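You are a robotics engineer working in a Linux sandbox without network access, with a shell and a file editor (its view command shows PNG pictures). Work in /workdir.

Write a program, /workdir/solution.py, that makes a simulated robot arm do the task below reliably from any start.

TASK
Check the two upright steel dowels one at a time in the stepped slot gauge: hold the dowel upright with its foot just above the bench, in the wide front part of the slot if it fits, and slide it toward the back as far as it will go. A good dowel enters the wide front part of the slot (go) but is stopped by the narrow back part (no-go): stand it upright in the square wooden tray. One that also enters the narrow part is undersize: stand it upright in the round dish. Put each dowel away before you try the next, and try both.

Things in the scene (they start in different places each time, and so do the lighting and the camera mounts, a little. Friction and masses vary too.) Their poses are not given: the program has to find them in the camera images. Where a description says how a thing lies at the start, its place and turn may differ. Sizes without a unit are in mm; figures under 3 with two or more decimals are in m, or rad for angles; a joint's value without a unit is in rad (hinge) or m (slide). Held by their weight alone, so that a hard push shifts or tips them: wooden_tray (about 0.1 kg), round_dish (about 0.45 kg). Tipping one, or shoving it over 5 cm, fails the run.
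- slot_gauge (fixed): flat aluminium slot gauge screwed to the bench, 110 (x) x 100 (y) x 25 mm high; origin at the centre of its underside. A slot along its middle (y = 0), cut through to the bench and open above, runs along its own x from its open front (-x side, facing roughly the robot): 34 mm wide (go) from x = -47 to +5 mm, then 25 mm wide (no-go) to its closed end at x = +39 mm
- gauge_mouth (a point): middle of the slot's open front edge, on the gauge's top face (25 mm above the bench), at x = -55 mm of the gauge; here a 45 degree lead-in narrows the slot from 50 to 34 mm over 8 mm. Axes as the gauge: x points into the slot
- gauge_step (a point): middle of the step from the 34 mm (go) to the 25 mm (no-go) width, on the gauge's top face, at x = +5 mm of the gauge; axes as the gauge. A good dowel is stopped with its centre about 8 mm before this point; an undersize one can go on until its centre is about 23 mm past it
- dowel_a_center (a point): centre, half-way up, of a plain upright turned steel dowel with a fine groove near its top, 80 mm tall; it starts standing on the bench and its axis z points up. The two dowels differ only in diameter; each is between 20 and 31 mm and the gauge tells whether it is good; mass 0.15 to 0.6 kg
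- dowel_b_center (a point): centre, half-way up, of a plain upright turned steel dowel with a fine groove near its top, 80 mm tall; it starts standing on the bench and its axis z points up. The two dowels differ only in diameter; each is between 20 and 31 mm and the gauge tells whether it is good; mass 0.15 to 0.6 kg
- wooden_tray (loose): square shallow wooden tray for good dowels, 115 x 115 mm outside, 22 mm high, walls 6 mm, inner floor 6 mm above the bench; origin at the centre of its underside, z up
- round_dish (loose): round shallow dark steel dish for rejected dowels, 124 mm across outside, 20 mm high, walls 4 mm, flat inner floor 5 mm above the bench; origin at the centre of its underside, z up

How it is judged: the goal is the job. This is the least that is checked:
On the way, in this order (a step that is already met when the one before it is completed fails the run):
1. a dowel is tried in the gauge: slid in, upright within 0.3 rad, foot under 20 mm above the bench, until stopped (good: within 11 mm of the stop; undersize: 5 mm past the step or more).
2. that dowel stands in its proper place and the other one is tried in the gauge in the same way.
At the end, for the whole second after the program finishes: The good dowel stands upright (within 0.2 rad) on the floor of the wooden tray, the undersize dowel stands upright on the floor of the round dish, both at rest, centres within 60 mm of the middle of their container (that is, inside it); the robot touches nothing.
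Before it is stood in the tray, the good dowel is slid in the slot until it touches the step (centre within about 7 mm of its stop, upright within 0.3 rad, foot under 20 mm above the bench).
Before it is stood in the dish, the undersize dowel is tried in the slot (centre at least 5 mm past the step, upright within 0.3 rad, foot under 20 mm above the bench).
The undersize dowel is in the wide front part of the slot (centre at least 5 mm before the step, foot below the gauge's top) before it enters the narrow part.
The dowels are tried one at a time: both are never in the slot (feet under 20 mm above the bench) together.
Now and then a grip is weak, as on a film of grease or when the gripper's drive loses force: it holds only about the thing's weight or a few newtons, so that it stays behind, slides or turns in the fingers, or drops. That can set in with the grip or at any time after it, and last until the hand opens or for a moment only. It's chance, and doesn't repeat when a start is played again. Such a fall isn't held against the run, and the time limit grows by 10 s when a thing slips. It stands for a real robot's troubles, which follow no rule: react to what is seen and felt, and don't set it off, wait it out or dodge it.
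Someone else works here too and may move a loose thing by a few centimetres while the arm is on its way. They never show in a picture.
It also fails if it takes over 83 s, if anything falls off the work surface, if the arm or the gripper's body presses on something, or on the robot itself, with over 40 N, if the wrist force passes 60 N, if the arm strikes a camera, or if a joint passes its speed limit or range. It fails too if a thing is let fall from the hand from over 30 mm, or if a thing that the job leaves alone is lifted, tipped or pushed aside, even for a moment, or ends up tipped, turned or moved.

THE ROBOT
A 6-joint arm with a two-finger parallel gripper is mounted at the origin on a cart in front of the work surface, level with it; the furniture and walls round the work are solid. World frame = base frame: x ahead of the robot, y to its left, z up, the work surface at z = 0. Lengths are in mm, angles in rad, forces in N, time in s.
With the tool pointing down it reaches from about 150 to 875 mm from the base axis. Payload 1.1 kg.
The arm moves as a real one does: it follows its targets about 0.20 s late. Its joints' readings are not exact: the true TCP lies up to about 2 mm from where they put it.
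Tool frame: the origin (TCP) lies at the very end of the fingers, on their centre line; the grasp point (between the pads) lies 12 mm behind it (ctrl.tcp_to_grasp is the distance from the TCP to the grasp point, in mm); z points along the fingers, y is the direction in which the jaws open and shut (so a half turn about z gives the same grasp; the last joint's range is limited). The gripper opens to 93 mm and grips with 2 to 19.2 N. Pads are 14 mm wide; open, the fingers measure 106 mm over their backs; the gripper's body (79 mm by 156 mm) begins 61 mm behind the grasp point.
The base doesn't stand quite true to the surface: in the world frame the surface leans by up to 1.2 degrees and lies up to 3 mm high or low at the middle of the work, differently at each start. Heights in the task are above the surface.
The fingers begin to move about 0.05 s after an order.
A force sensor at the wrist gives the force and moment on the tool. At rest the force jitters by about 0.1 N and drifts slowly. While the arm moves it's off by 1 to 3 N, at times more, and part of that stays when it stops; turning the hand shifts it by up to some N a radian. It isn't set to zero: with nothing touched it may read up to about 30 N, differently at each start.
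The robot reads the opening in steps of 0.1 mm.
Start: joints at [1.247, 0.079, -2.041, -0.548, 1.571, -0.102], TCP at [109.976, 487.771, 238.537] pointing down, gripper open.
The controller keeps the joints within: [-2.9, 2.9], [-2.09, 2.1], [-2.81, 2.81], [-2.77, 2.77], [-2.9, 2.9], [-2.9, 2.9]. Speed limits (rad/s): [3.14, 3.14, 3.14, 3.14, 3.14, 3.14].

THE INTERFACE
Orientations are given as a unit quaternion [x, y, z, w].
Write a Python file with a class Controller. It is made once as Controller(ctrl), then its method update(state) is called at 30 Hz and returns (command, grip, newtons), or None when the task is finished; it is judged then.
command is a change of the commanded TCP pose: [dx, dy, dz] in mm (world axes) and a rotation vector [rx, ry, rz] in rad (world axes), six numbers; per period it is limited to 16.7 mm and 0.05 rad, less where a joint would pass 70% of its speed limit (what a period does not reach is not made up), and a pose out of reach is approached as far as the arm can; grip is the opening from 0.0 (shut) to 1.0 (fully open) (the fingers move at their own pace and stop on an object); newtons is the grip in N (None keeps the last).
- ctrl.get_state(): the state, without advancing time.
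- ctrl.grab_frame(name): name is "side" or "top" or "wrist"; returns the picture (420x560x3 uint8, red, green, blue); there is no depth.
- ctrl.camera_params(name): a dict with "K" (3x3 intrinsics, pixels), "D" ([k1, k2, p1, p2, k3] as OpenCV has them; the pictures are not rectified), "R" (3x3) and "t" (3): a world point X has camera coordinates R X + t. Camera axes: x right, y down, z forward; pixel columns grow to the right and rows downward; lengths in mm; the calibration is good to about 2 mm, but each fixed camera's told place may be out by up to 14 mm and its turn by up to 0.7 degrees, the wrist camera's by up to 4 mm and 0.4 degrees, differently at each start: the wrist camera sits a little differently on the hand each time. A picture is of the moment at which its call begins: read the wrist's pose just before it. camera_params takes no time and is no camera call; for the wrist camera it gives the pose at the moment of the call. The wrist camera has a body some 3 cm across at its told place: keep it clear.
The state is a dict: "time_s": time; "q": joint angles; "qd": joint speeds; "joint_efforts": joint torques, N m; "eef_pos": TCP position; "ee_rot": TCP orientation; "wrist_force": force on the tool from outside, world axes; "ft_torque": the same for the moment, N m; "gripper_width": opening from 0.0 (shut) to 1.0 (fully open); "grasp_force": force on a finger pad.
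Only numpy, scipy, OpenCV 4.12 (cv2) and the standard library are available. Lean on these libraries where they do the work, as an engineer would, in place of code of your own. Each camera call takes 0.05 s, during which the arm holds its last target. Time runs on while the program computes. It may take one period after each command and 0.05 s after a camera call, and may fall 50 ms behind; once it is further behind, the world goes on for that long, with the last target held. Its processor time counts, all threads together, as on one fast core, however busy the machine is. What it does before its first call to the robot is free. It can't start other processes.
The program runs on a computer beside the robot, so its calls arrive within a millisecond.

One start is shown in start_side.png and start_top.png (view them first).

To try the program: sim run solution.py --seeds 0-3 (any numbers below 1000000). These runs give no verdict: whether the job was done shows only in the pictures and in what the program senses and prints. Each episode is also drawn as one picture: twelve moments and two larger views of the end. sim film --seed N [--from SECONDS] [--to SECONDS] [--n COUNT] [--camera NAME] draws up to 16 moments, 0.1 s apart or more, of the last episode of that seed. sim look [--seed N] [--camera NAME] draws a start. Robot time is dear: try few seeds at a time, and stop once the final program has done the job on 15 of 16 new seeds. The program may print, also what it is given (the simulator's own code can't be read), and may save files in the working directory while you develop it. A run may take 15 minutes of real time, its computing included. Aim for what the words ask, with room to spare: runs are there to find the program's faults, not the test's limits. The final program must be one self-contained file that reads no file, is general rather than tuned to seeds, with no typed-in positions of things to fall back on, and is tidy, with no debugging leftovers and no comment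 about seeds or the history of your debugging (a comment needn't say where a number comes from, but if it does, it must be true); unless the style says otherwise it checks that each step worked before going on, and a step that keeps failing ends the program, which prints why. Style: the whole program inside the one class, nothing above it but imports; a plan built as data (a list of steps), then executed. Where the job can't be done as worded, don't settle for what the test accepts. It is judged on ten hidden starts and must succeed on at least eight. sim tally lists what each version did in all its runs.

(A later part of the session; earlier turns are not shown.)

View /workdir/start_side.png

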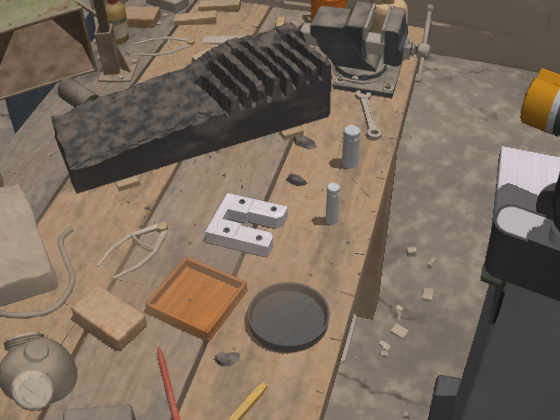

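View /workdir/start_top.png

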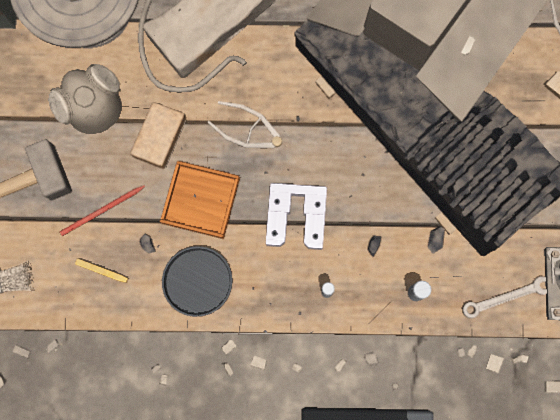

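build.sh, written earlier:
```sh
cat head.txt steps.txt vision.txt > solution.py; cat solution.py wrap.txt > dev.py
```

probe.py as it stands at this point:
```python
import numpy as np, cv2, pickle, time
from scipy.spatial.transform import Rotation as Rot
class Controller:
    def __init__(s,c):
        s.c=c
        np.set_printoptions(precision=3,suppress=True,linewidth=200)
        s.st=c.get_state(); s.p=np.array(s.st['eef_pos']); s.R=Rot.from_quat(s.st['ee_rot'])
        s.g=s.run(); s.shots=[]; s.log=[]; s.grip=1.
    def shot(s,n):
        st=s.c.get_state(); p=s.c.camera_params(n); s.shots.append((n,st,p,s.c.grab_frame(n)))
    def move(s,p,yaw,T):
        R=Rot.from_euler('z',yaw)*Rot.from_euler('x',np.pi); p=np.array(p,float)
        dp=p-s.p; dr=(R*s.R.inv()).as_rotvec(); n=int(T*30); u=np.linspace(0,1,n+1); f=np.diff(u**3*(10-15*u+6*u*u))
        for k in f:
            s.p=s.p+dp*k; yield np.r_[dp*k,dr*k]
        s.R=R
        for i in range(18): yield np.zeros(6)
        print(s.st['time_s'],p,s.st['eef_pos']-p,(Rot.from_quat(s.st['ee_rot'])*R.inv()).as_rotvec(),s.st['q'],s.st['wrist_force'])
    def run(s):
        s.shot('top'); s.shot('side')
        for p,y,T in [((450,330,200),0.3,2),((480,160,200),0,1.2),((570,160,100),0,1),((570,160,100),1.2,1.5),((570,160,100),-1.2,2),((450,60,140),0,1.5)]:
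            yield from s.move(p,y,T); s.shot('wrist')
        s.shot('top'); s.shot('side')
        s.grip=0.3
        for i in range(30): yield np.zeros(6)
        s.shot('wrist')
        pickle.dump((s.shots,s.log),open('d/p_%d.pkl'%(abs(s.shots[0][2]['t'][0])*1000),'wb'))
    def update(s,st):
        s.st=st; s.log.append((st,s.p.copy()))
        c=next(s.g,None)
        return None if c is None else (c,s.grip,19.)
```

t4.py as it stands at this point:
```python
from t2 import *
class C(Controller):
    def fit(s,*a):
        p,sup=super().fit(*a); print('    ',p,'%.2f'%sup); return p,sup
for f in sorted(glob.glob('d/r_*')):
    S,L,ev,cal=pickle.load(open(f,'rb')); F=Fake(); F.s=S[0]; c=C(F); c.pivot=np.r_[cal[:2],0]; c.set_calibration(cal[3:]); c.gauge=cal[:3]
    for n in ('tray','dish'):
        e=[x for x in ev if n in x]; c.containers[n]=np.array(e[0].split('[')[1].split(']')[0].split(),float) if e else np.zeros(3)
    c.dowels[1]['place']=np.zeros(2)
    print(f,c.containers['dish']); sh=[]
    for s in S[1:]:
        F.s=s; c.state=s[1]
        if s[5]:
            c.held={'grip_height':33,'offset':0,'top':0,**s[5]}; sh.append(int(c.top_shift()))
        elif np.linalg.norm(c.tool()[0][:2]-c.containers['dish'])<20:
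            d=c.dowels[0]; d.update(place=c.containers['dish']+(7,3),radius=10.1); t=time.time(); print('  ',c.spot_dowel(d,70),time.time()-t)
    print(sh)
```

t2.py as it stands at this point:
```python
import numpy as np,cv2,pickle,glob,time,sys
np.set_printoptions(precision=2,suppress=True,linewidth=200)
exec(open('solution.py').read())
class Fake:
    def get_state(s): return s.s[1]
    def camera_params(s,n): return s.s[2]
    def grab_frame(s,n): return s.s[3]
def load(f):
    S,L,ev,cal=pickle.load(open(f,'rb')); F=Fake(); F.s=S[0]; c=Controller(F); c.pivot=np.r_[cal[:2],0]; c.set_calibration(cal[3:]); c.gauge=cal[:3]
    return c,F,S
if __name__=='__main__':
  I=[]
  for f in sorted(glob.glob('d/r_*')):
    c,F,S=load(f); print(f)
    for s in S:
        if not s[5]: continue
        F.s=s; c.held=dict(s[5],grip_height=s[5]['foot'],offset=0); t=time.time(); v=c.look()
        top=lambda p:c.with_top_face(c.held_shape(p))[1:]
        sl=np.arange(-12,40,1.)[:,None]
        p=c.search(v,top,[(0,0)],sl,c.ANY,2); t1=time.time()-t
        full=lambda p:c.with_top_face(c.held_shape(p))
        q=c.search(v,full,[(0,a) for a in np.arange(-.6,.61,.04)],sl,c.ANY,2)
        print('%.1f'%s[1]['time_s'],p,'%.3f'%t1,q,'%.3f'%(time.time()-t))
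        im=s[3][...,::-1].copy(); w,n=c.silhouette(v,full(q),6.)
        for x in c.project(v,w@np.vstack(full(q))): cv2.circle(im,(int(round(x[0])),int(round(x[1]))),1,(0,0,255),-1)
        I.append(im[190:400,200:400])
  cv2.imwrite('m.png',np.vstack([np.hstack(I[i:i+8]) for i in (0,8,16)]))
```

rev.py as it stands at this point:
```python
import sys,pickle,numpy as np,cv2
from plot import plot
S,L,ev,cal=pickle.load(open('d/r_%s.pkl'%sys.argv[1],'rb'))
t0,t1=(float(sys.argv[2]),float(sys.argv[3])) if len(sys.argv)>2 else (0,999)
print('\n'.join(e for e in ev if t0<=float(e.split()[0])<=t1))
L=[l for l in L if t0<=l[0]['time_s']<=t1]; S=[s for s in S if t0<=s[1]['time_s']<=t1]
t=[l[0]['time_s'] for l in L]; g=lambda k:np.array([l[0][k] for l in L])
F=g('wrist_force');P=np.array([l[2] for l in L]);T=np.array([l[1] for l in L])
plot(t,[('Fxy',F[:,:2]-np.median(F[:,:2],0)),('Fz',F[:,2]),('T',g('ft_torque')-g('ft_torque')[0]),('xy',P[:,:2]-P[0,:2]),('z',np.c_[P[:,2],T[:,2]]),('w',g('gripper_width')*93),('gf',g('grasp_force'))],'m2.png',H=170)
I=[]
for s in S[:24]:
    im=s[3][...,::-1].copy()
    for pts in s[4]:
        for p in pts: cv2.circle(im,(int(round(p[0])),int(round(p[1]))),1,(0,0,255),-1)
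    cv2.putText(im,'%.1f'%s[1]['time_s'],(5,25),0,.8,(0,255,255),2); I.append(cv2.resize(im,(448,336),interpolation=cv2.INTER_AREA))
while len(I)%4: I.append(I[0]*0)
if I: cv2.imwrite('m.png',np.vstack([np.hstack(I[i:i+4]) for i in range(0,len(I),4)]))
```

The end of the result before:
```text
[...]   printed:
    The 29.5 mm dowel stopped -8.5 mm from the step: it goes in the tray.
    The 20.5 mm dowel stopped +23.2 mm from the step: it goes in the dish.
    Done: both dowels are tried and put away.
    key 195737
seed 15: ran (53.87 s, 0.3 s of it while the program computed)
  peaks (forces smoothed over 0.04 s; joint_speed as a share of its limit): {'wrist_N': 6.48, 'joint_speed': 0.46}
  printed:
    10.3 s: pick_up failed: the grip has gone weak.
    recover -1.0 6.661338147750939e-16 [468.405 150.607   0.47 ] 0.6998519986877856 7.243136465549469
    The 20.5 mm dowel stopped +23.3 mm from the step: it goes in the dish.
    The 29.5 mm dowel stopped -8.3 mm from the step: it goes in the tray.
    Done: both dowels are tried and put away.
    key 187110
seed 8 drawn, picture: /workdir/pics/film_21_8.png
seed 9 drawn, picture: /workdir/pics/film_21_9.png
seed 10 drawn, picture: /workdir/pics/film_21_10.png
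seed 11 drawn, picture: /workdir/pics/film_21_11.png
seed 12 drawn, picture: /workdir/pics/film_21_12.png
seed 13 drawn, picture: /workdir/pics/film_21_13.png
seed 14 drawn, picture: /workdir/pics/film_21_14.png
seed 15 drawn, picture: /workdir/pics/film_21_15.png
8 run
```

```bash
cd /workdir; python3 - <<'E'
s=open('wrap.txt').read()
s=s.replace("pickle.dump((s.shots,","pickle.dump(([x[:3]+[cv2.imencode('.png',x[3])[1]]+x[4:] for x in s.shots],")
s=s.replace("if r is None or (st['time_s']>82 and len(s.L)%30==0):","if r is None or (st['time_s']>82 and not s.saved):\n            s.saved=True")
s=s.replace("        outer=s\n","        outer=s; s.saved=False; s.cage=None; s.inj=[]\n")
s=s.replace("            def __getattr__(_, k)","            def get_state(_): return outer.spoof(c.get_state())\n            def __getattr__(_, k)")
s=s.replace("    def fit(s,","""        import json,os
        if os.path.exists('inject.json'):
            J=json.load(open('inject.json')); s.inj=J[int(s.key)%len(J)]; print('inject',s.inj)
    def spoof(s,st):
        if s.cage: st=dict(st,gripper_width=s.cage[0]/93,grasp_force=19.2)
        return st
    def inject(s,st,r):
        if s.cage and (s.jaws>0 or st['time_s']>s.cage[2]): s.cage=None
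        if s.held and s.inj and not s.cage:
            n,kind,val,dur=s.inj[0]; d=s.held['dowel']; p=s.tool()[0]
            if d is s.dowels[n]:
                hit={'out':lambda:not d['container'] and np.linalg.norm(p[:2]-d['place'])>val,
                     'slot':lambda:not d['container'] and p[2]<45 and s.slot_depth(p)>val,
                     'gauge':lambda:d['container'] and np.linalg.norm(p[:2]-s.slot_point(s.slot_depth(p)))>val,
                     'wall':lambda:d['container'] and np.linalg.norm(p[:2]-s.containers[d['container']][:2])<val}[kind]()
                if hit: s.cage=(s.held['width'],st['time_s']+dur,st['time_s']+dur+(0.3 if dur<5 else 0)); print('%.2f INJECT'%st['time_s'],s.inj.pop(0))
        if s.cage and r is not None and st['time_s']<s.cage[1]: r=(r[0],(s.cage[0]+0.5)/93,r[2])
        return r
    def fit(s,""")
s=s.replace("r=super().update(st)","r=s.inject(st,super().update(s.spoof(st)))")
open('wrap.txt','w').write(s)
for f in ('rev.py','t2.py'):
    s=open(f).read()
    if f=='rev.py': s=s.replace("t0,t1=","for s in S: s[3]=cv2.imdecode(s[3],1)\nt0,t1=",1)
    else: s=s.replace("return s.s[3]","return s.s[3] if s.s[3].ndim==3 else cv2.imdecode(s.s[3],1)")
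    open(f,'w').write(s)
E
sh build.sh; rm -f d/r_*
echo '[[[0,"slot",-30,99],[1,"out",70,99]]]' > inject.json; sim run dev.py --seeds 16
echo '[[[0,"gauge",12,99],[1,"wall",85,99]]]' > inject.json; sim run dev.py --seeds 17-18
```

```text
seed 16: ran (80.61 s, 1.26 s of it while the program computed)
  peaks (forces smoothed over 0.04 s; joint_speed as a share of its limit): {'wrist_N': 8.01, 'joint_speed': 0.45}; upsets: ['dowel_a was moved 20 mm at 1.9 s']
  printed:
    inject [[0, 'slot', -30, 99], [1, 'out', 70, 99]]
    20.78 INJECT [0, 'slot', -30, 99]
    24.4 s: try_in_gauge failed: the dowel has slid or turned in the fingers.
    recover 5.0 -0.03999999999999937 [637.607 149.593  -0.101] -0.06772547885878488 19.2
    The 20.5 mm dowel stopped +23.4 mm from the step: it goes in the dish.
    51.42 INJECT [1, 'out', 70, 99]
    51.7 s: bring_to_gauge failed: the dowel has slid or turned in the fingers.
    recover 31.0 -0.03999999999999937 [479.094  35.374   0.709] 0.6335742893087435 19.2
    56.9 s: pick_up failed: the dowel has slid or turned in the fingers.
    recover 20.0 6.661338147750939e-16 [481.405  33.907  10.347] -4.342714756734195 19.20011669397354
    The 29.5 mm dowel stopped -8.5 mm from the step: it goes in the tray.
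    Done: both dowels are tried and put away.
    key 169795
seed 16 drawn, picture: /workdir/pics/film_22_16.png
1 run
seed 17: ran (66.54 s, 0.84 s of it while the program computed)
  peaks (forces smoothed over 0.04 s; joint_speed as a share of its limit): {'wrist_N': 5.67, 'joint_speed': 0.53}
  printed:
    inject [[0, 'gauge', 12, 99], [1, 'wall', 85, 99]]
    The 29.5 mm dowel stopped -8.7 mm from the step: it goes in the tray.
    19.79 INJECT [0, 'gauge', 12, 99]
    20.0 s: bring_to_container failed: the dowel has slid or turned in the fingers.
    recover 6.0 -0.03999999999999937 [507.608 174.734  26.486] 0.45850347129486835 19.2
    24.7 s: pick_up failed: the dowel has slid or turned in the fingers.
    recover 4.0 -0.03999999999999937 [506.753 174.31   26.222] -2.257715786827376 19.20015424489975
    The 20.5 mm dowel stopped +23.4 mm from the step: it goes in the dish.
    53.98 INJECT [1, 'wall', 85, 99]
    54.2 s: bring_to_container failed: the dowel has slid or turned in the fingers.
    recover 13.0 -0.3999999999999997 [535.323 244.256  22.759] -0.4010316597985337 19.2
    Done: both dowels are tried and put away.
    key 194414
seed 18: ran (60.76 s, 0.89 s of it while the program computed)
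  peaks (forces smoothed over 0.04 s; joint_speed as a share of its limit): {'wrist_N': 6.65, 'joint_speed': 0.47}; upsets: ['dowel_a was moved 35 mm at 7.2 s']
  printed:
    inject [[0, 'gauge', 12, 99], [1, 'wall', 85, 99]]
    The 29.5 mm dowel stopped -9.1 mm from the step: it goes in the tray.
    20.38 INJECT [0, 'gauge', 12, 99]
    20.8 s: bring_to_container failed: the dowel has slid or turned in the fingers.
    recover 5.0 -0.03999999999999937 [522.522 221.14   27.79 ] -0.046678201447473366 19.2
    The 20.5 mm dowel stopped +22.9 mm from the step: it goes in the dish.
    49.13 INJECT [1, 'wall', 85, 99]
    49.4 s: bring_to_container failed: the dowel has slid or turned in the fingers.
    recover 26.0 -0.03999999999999937 [588.171 310.993   5.629] -0.45820930684214745 19.2
    Done: both dowels are tried and put away.
    key 196865
seed 17 drawn, picture: /workdir/pics/film_24_17.png
seed 18 drawn, picture: /workdir/pics/film_24_18.png
2 run
```

```bash
cd /workdir; python3 rev.py 169795 51.5 64; cp m.png m4.png; cp m2.png m5.png; python3 rev.py 194414 19.9 32; cp m.png m3.png; cp m2.png m6.png;  python3 rev.py 194414 53.9 67; sim film --seed 17 --from 53.5 --to 59 --n 12 --camera side
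```

View /workdir/m3.png

View /workdir/m5.png

View /workdir/m.png

```text
53.9 fit outline [481.538  34.134  14.567] 1.00
55.5 fit outline [481.558  34.273  14.567] 1.00
59.8 fit outline [482.348  34.215  14.566] 1.00
61.4 fit outline [482.383  34.365  14.566] 1.00
22.2 fit outline [508.997 174.76   14.464] 0.58
22.2 fit <lambda> [509.003 174.889  14.466] 0.94
22.3 fit outline [444.023  -1.626  10.067] 0.00
22.3 fit <lambda> [429.023  -4.126  10.067] 0.00
23.7 fit outline [509.076 175.235  14.468] 0.53
23.7 fit <lambda> [509.122 175.289  14.471] 0.96
27.1 fit outline [509.639 174.973  14.472] 0.58
27.1 fit <lambda> [509.63  175.133  14.473] 0.95
27.1 fit outline [441.523  -1.626  10.067] 0.00
27.1 fit <lambda> [454.023  -4.126  10.067] 0.00
28.5 fit outline [509.74  175.445  14.475] 0.53
28.5 fit <lambda> [509.792 175.509  14.479] 0.97
31.7 fit tray_shape [431.259 305.284   0.036] 0.98
55.3 fit dish_shape [555.521 291.305] 1.00
58.0 fit outline [476.477 236.695  10.066] 0.23
58.0 fit <lambda> [548.323 245.647  10.068] 0.82
59.6 fit outline [553.113 265.958  10.068] 0.47
59.6 fit <lambda> [548.078 245.97   10.073] 0.89
61.9 fit dish_shape [555.652 290.803] 1.00
64.6 fit outline [541.838 269.428  10.072] 0.31
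64.6 fit <lambda> [556.706 291.521  10.074] 0.95
picture: /workdir/pics/part_0_17.png
```

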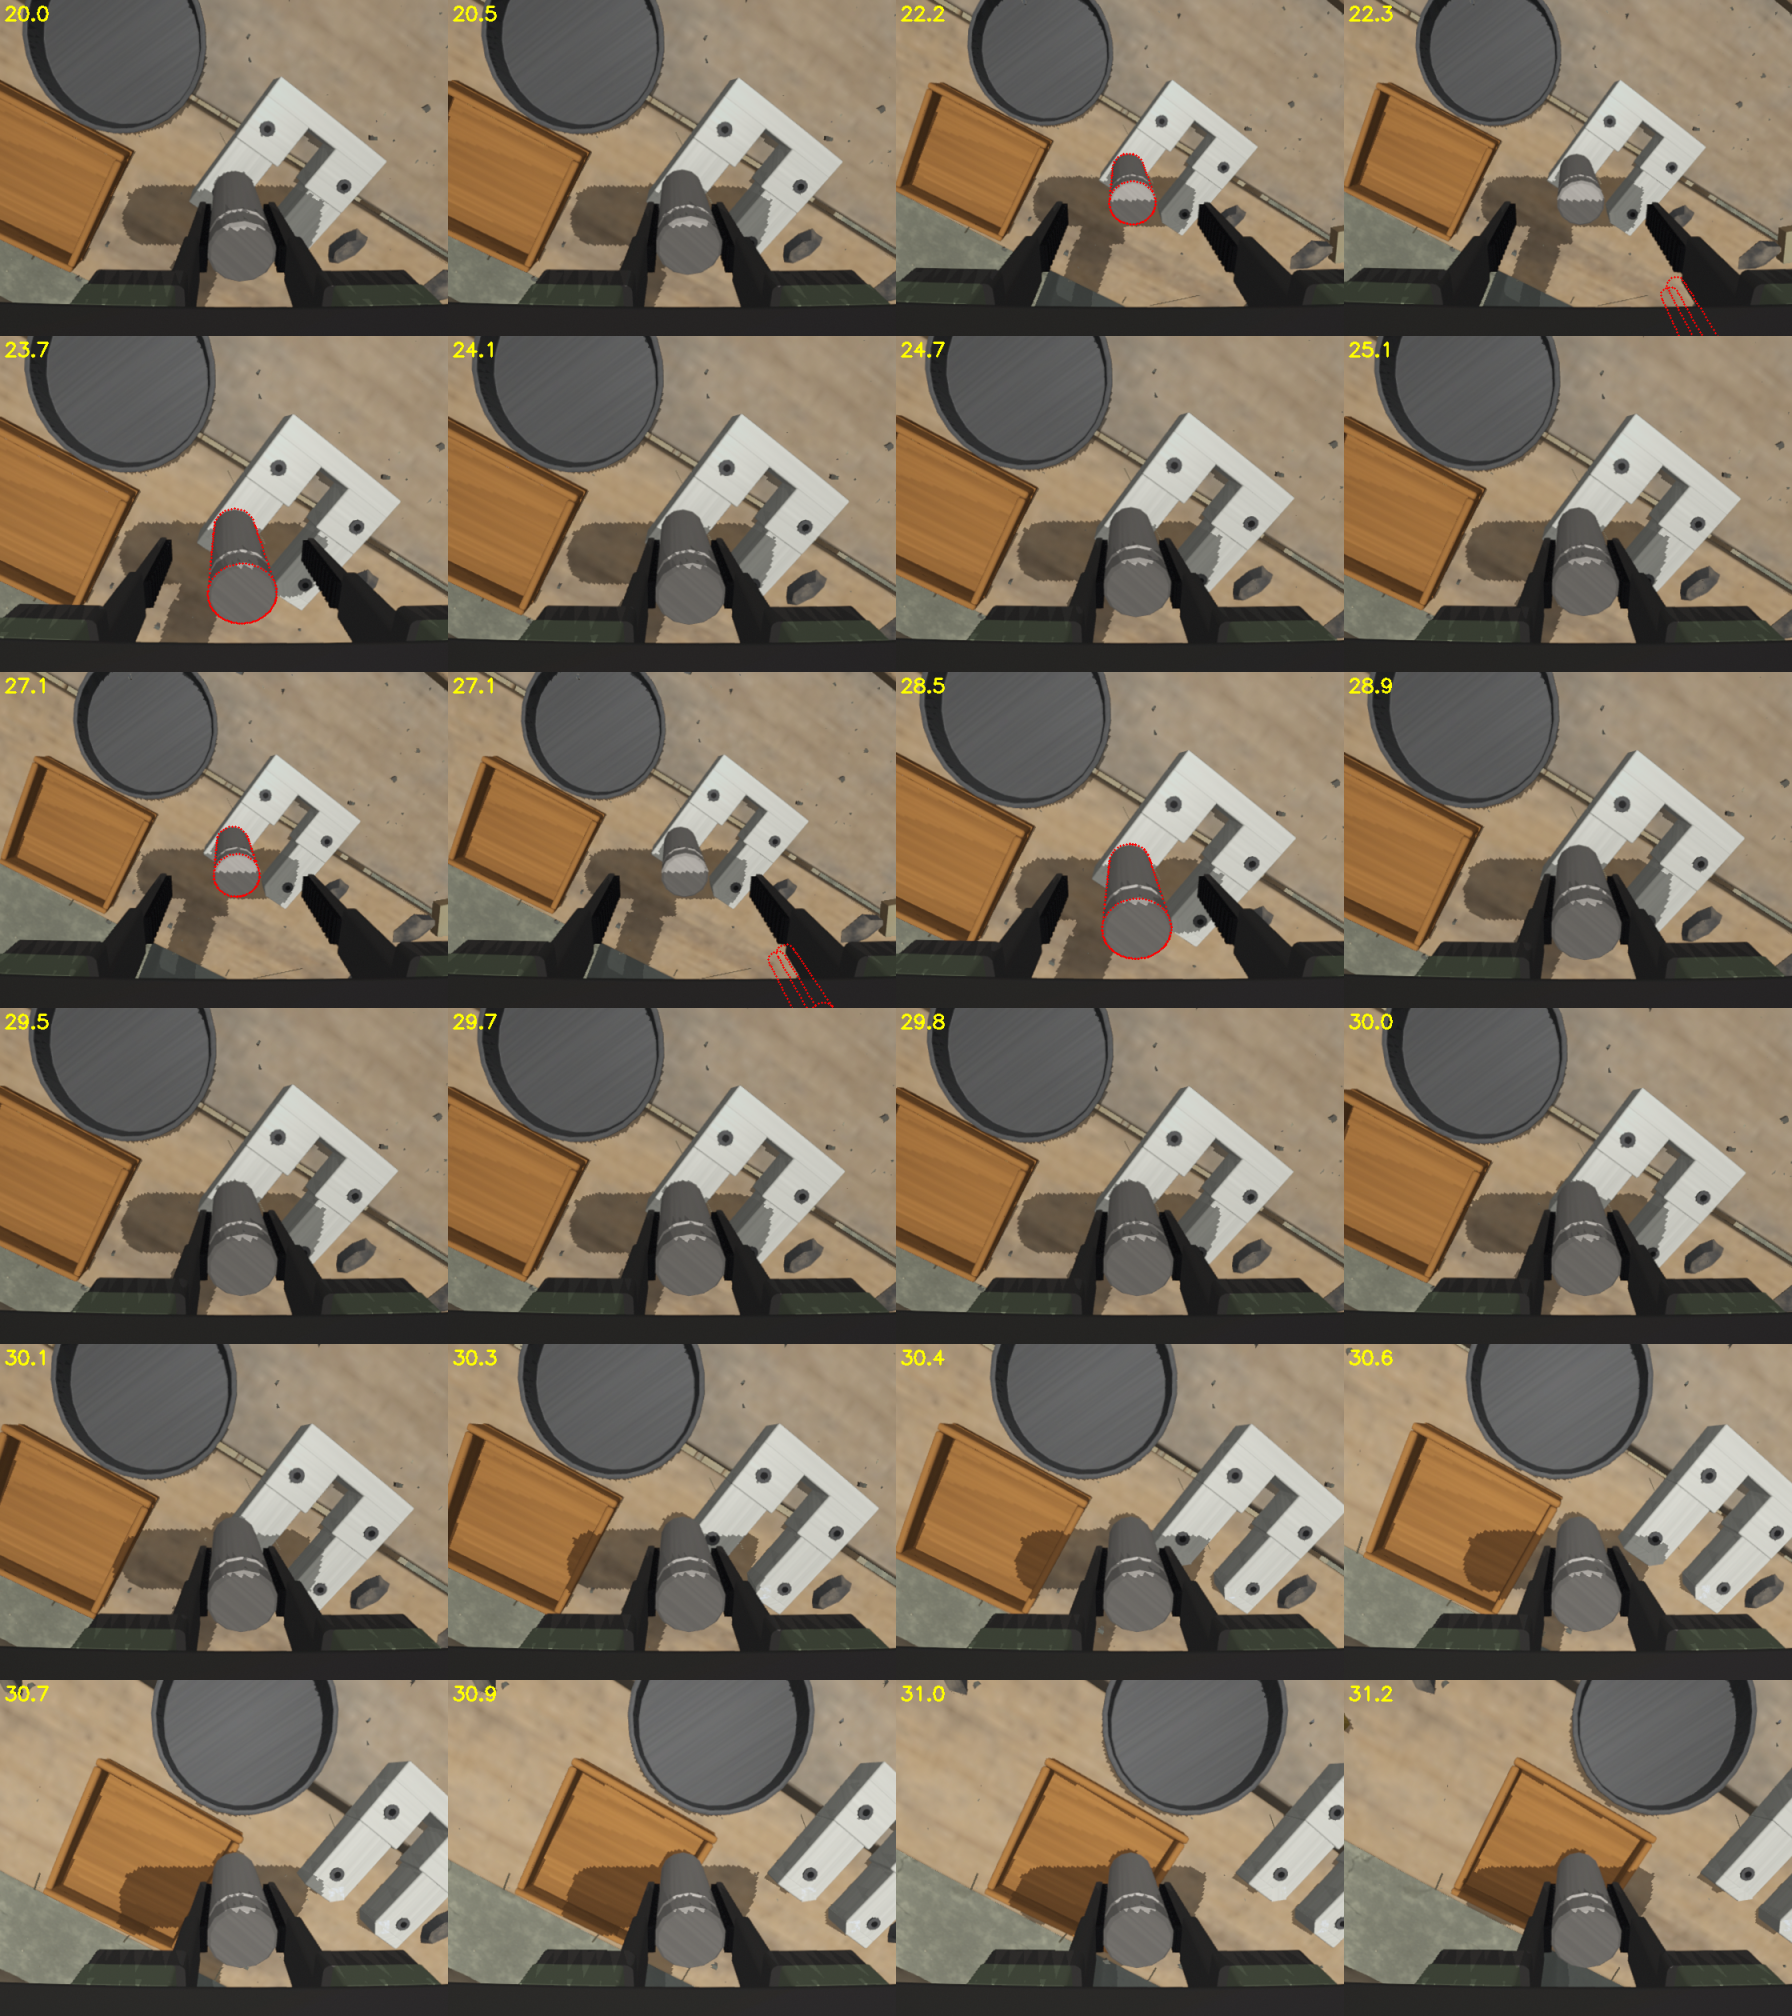

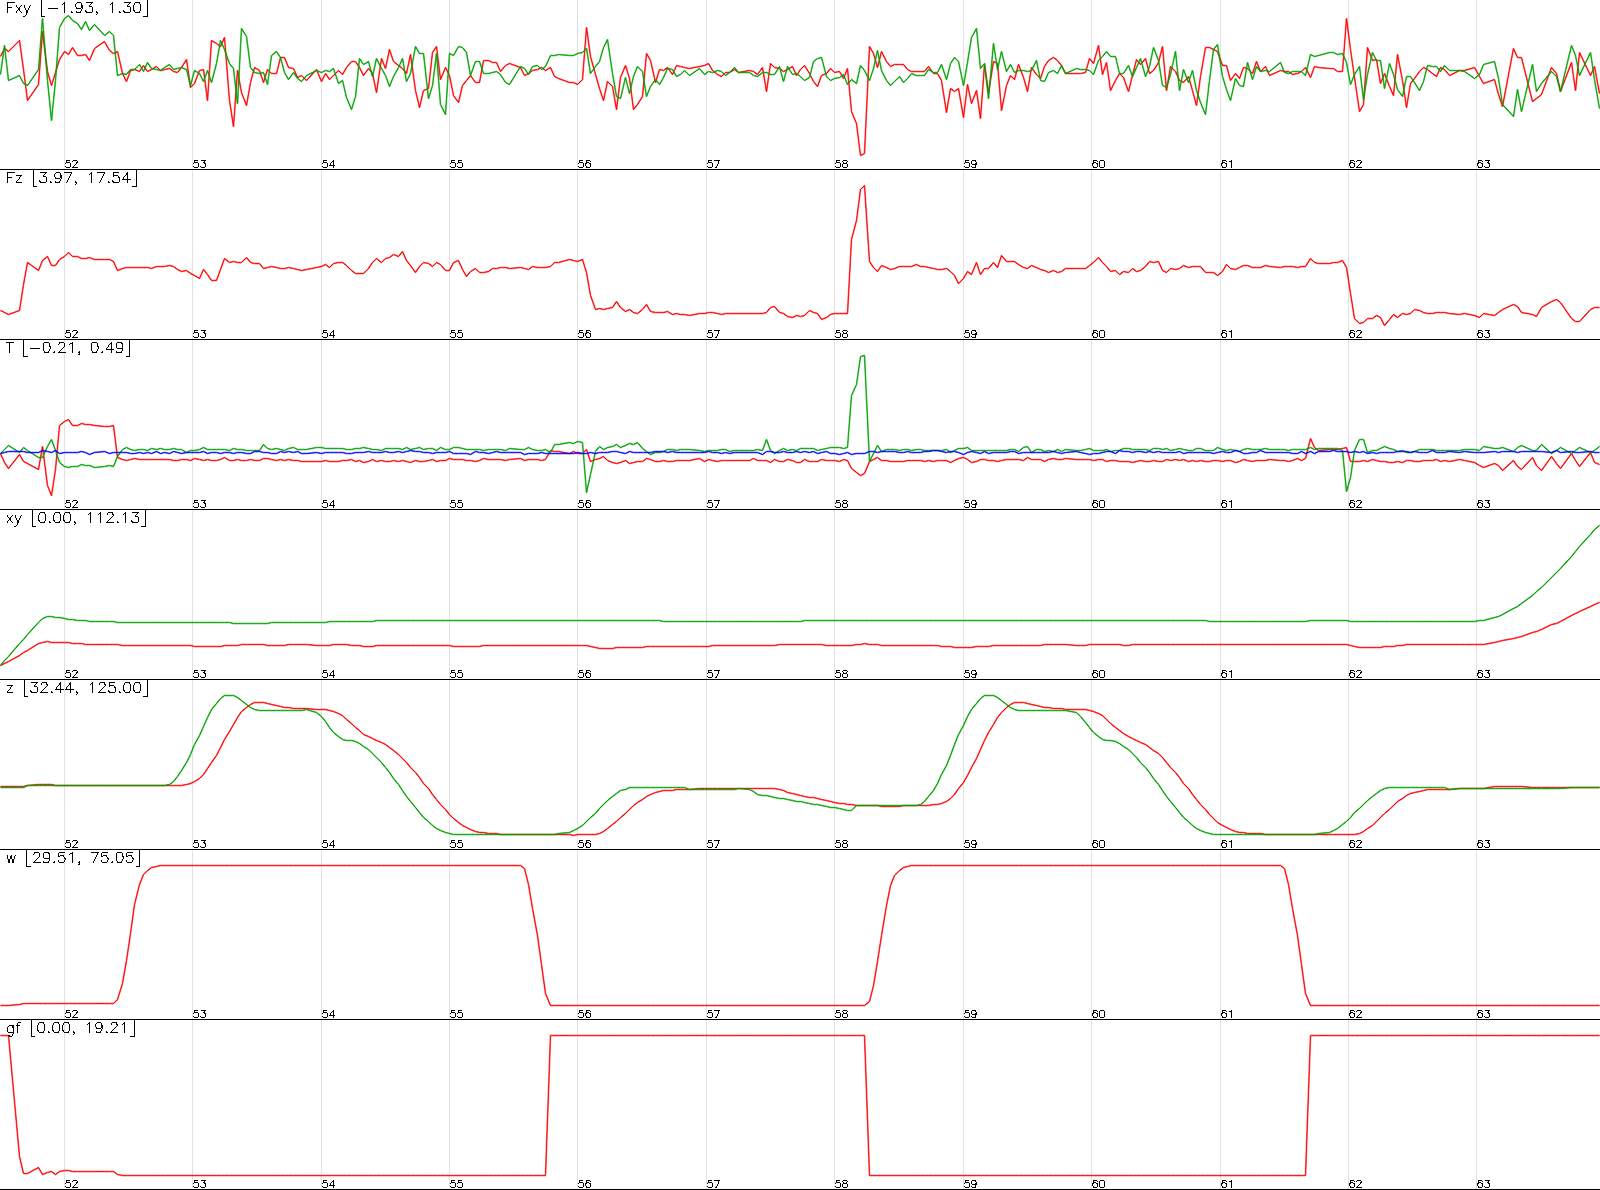

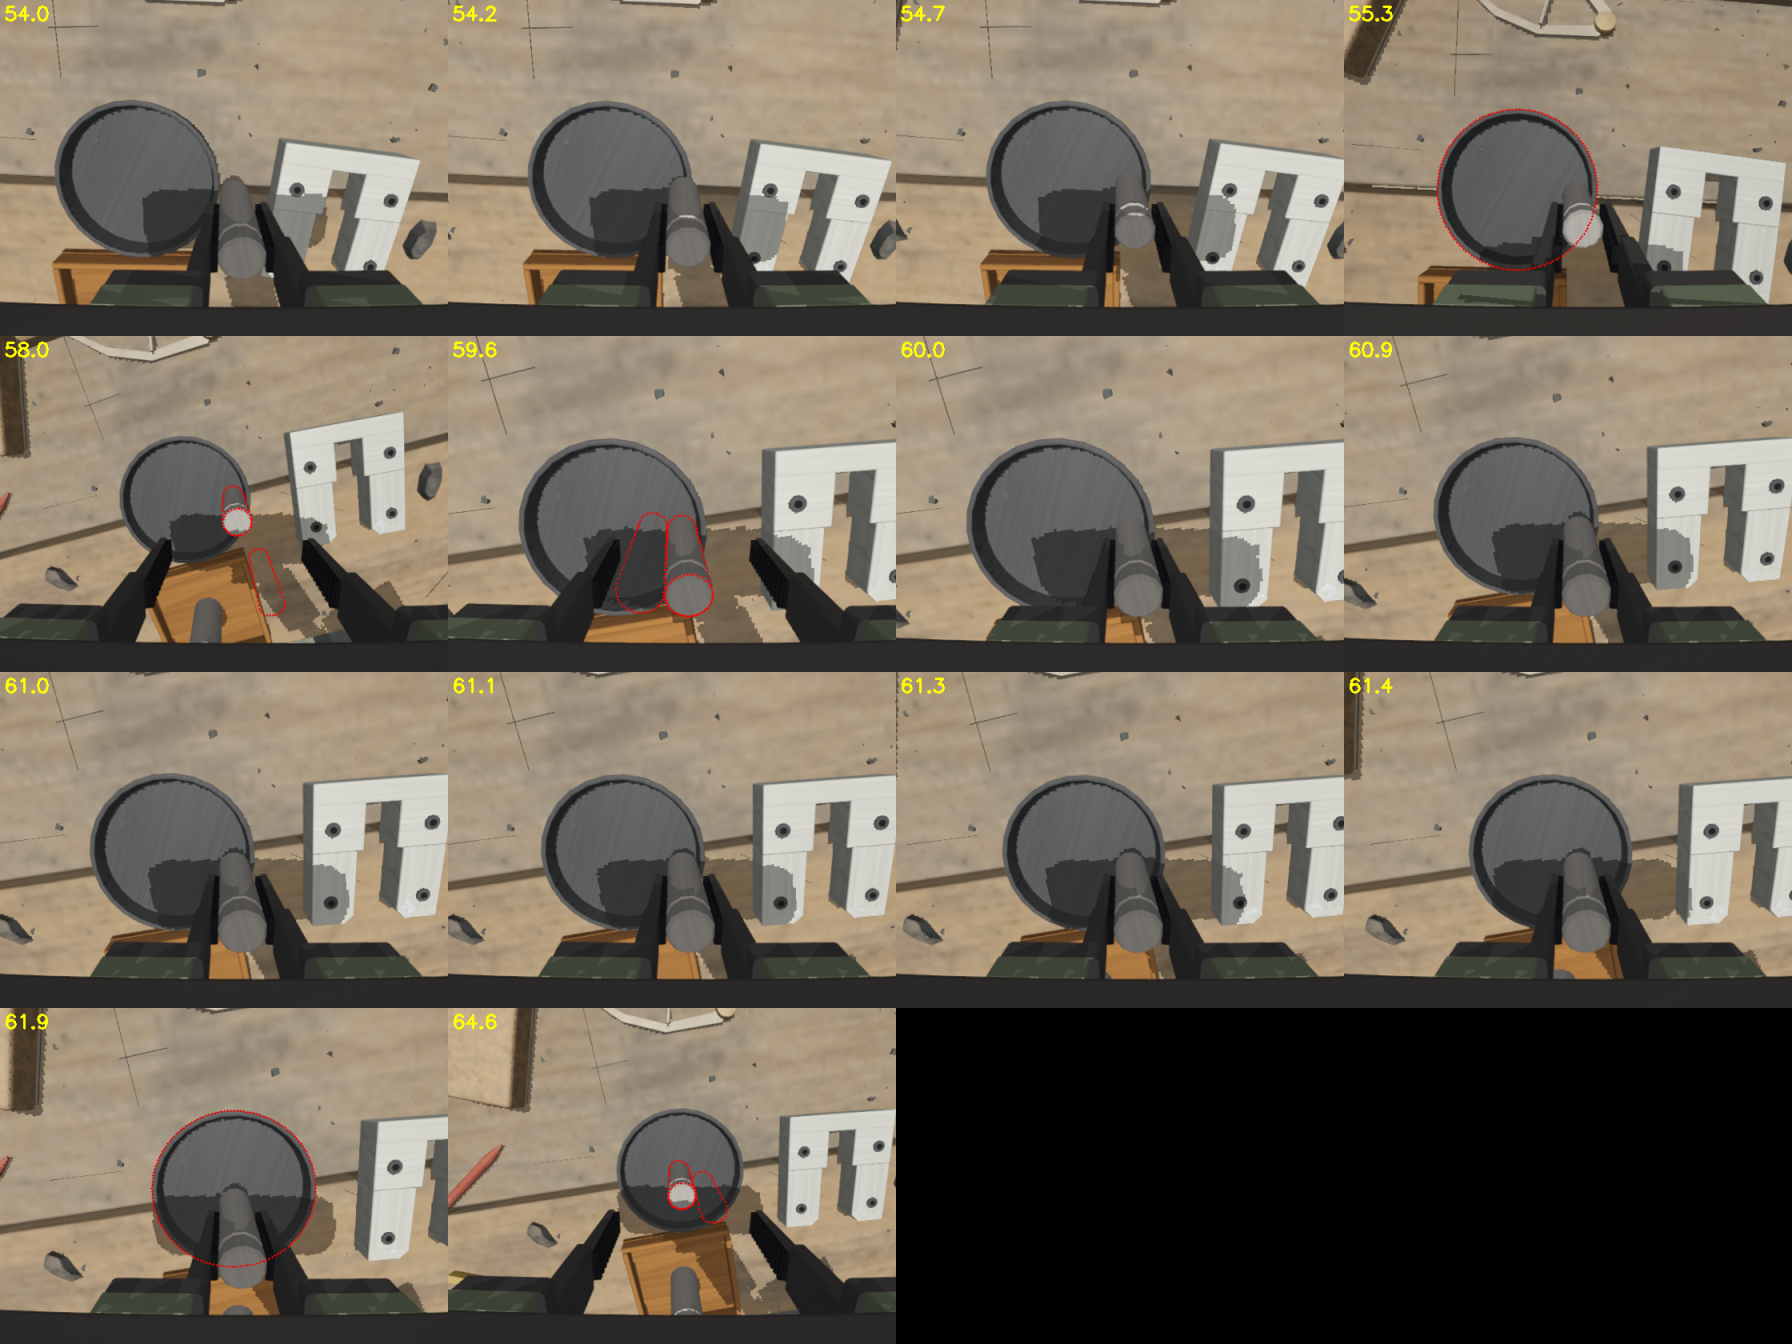

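```bash
cd /workdir; cat > t5.py <<'E'
from t2 import *
def sc(self,view,parts,margin,n):
    weights, normals = self.silhouette(view, parts, 2.0)
    pick = np.linspace(0, len(normals) - 1, n).astype(int)
    px = self.project(view, weights[pick] @ np.vstack(parts))[None]
    i,o=px-margin*normals[pick],px+margin*normals[pick]; al=margin*normals[pick,::-1]*(1,-1)
    seen=self.sample(view["usable"], i) * self.sample(view["usable"], o)
    st=np.tanh(self.contrast(view,i,o,0)/.1)-np.tanh(self.contrast(view,px-al,px+al,0)/.1)
    return (st*seen).sum()/(seen.sum()+12*n/48)
I=[]
for key,ts in (('169795',(24.8,52.3,57.3)),('194414',(20.5,25.1,54.7)),('196865',(21.2,49.9))):
    c,F,S=load('d/r_%s.pkl'%key)
    for t in ts:
        s=min(S,key=lambda s:abs(s[1]['time_s']-t)); F.s=s; c.held=s[5]; v=c.look()
        full=lambda p:c.with_top_face(c.held_shape(p)); out=[]
        for a in np.arange(-.6,.61,.1):
            q=c.search(v,full,[(0,a)],np.arange(-2,45.)[:,None],0,2); out.append('%d:%.2f'%(q[0],sc(c,v,full(q),2,96)))
        print(key,t,' '.join(out)); q=c.held_pose(); print('    ',q)
        im=F.grab_frame(0)[...,::-1].copy(); w,n=c.silhouette(v,full(q),6.)
        for x in c.project(v,w@np.vstack(full(q))): cv2.circle(im,(int(round(x[0])),int(round(x[1]))),0,(0,0,255),-1)
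        I.append(cv2.resize(im[190:400,200:400],None,fx=2,fy=2))
cv2.imwrite('m.png',np.vstack([np.hstack(I[i:i+4]) for i in (0,4)]))
E
python3 t5.py; for s in $(seq 100 123); do sim look --seed $s --camera top; done | awk '{print $2}' > looks.txt
cat > t6.py <<'E'
from t2 import *
c,F,S=load('d/r_169795.pkl'); c.set_calibration(np.zeros(9)); I=[]
for f in open('looks.txt').read().split():
    im=cv2.imread(f); F.s=[0,S[0][1],S[0][2],im[...,::-1].copy()]; v=c.look('top')
    try:
        r=c.find_overhead(v)
        for parts in [c.gauge_shape(r['gauge']),c.tray_shape(r['tray']),c.dish_shape(r['dish'][:2])]+[c.standing_shape((*d,20)) for d in r['dowels']]:
            w,n=c.silhouette(v,parts,4.)
            for x in c.project(v,w@np.vstack(parts)): cv2.circle(im,(int(x[0]),int(x[1])),1,(255,0,0),-1)
    except Exception as e: print(f,e)
    I.append(im[110:350,130:490])
cv2.imwrite('m2.png',np.vstack([np.hstack(I[i:i+4]) for i in range(0,24,4)]))
E
python3 t6.py
```

View /workdir/m.png

View /workdir/m2.png

```text
169795 24.8 11:-0.01 -2:-0.01 0:-0.01 -2:0.07 0:0.23 4:0.26 7:0.30 9:0.20 10:0.21 11:0.17 28:0.06 11:0.14 10:0.17
     [ 5.   -0.04]
169795 52.3 32:0.27 44:0.41 44:0.41 35:0.35 33:0.34 32:0.44 33:0.51 32:0.35 28:0.23 28:0.25 27:0.27 25:0.21 12:0.13
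     [31.   -0.04]
169795 57.3 34:0.17 39:0.14 10:0.29 13:0.27 19:0.34 20:0.36 20:0.48 21:0.34 20:0.23 19:0.24 19:0.22 18:0.22 17:0.17
     [20.  0.]
194414 20.5 -1:0.01 6:-0.00 12:0.00 -2:0.12 0:0.26 6:0.34 8:0.42 8:0.26 9:0.22 10:0.17 9:0.13 10:0.13 8:0.09
     [ 6.   -0.04]
194414 25.1 10:0.00 5:0.02 26:0.00 -2:0.02 -1:0.29 4:0.31 6:0.42 8:0.29 7:0.21 8:0.18 9:0.17 9:0.12 8:0.11
     [ 4.   -0.04]
194414 54.7 30:0.24 29:0.22 13:0.39 19:0.28 22:0.34 20:0.36 24:0.31 22:0.31 22:0.27 23:0.25 22:0.26 22:0.22 22:0.17
     [13.  -0.4]
196865 21.2 -1:0.07 44:0.01 23:0.01 -2:0.04 0:0.31 4:0.35 4:0.31 7:0.22 8:0.20 8:0.18 8:0.16 8:0.12 -2:0.03
     [ 5.   -0.04]
196865 49.9 25:0.15 13:0.20 21:0.32 24:0.31 25:0.24 26:0.31 26:0.32 25:0.26 25:0.23 25:0.27 22:0.18 24:0.20 23:0.17
     [26.   -0.04]
/workdir/pics/look_14.png the top camera does not show two dowels
```

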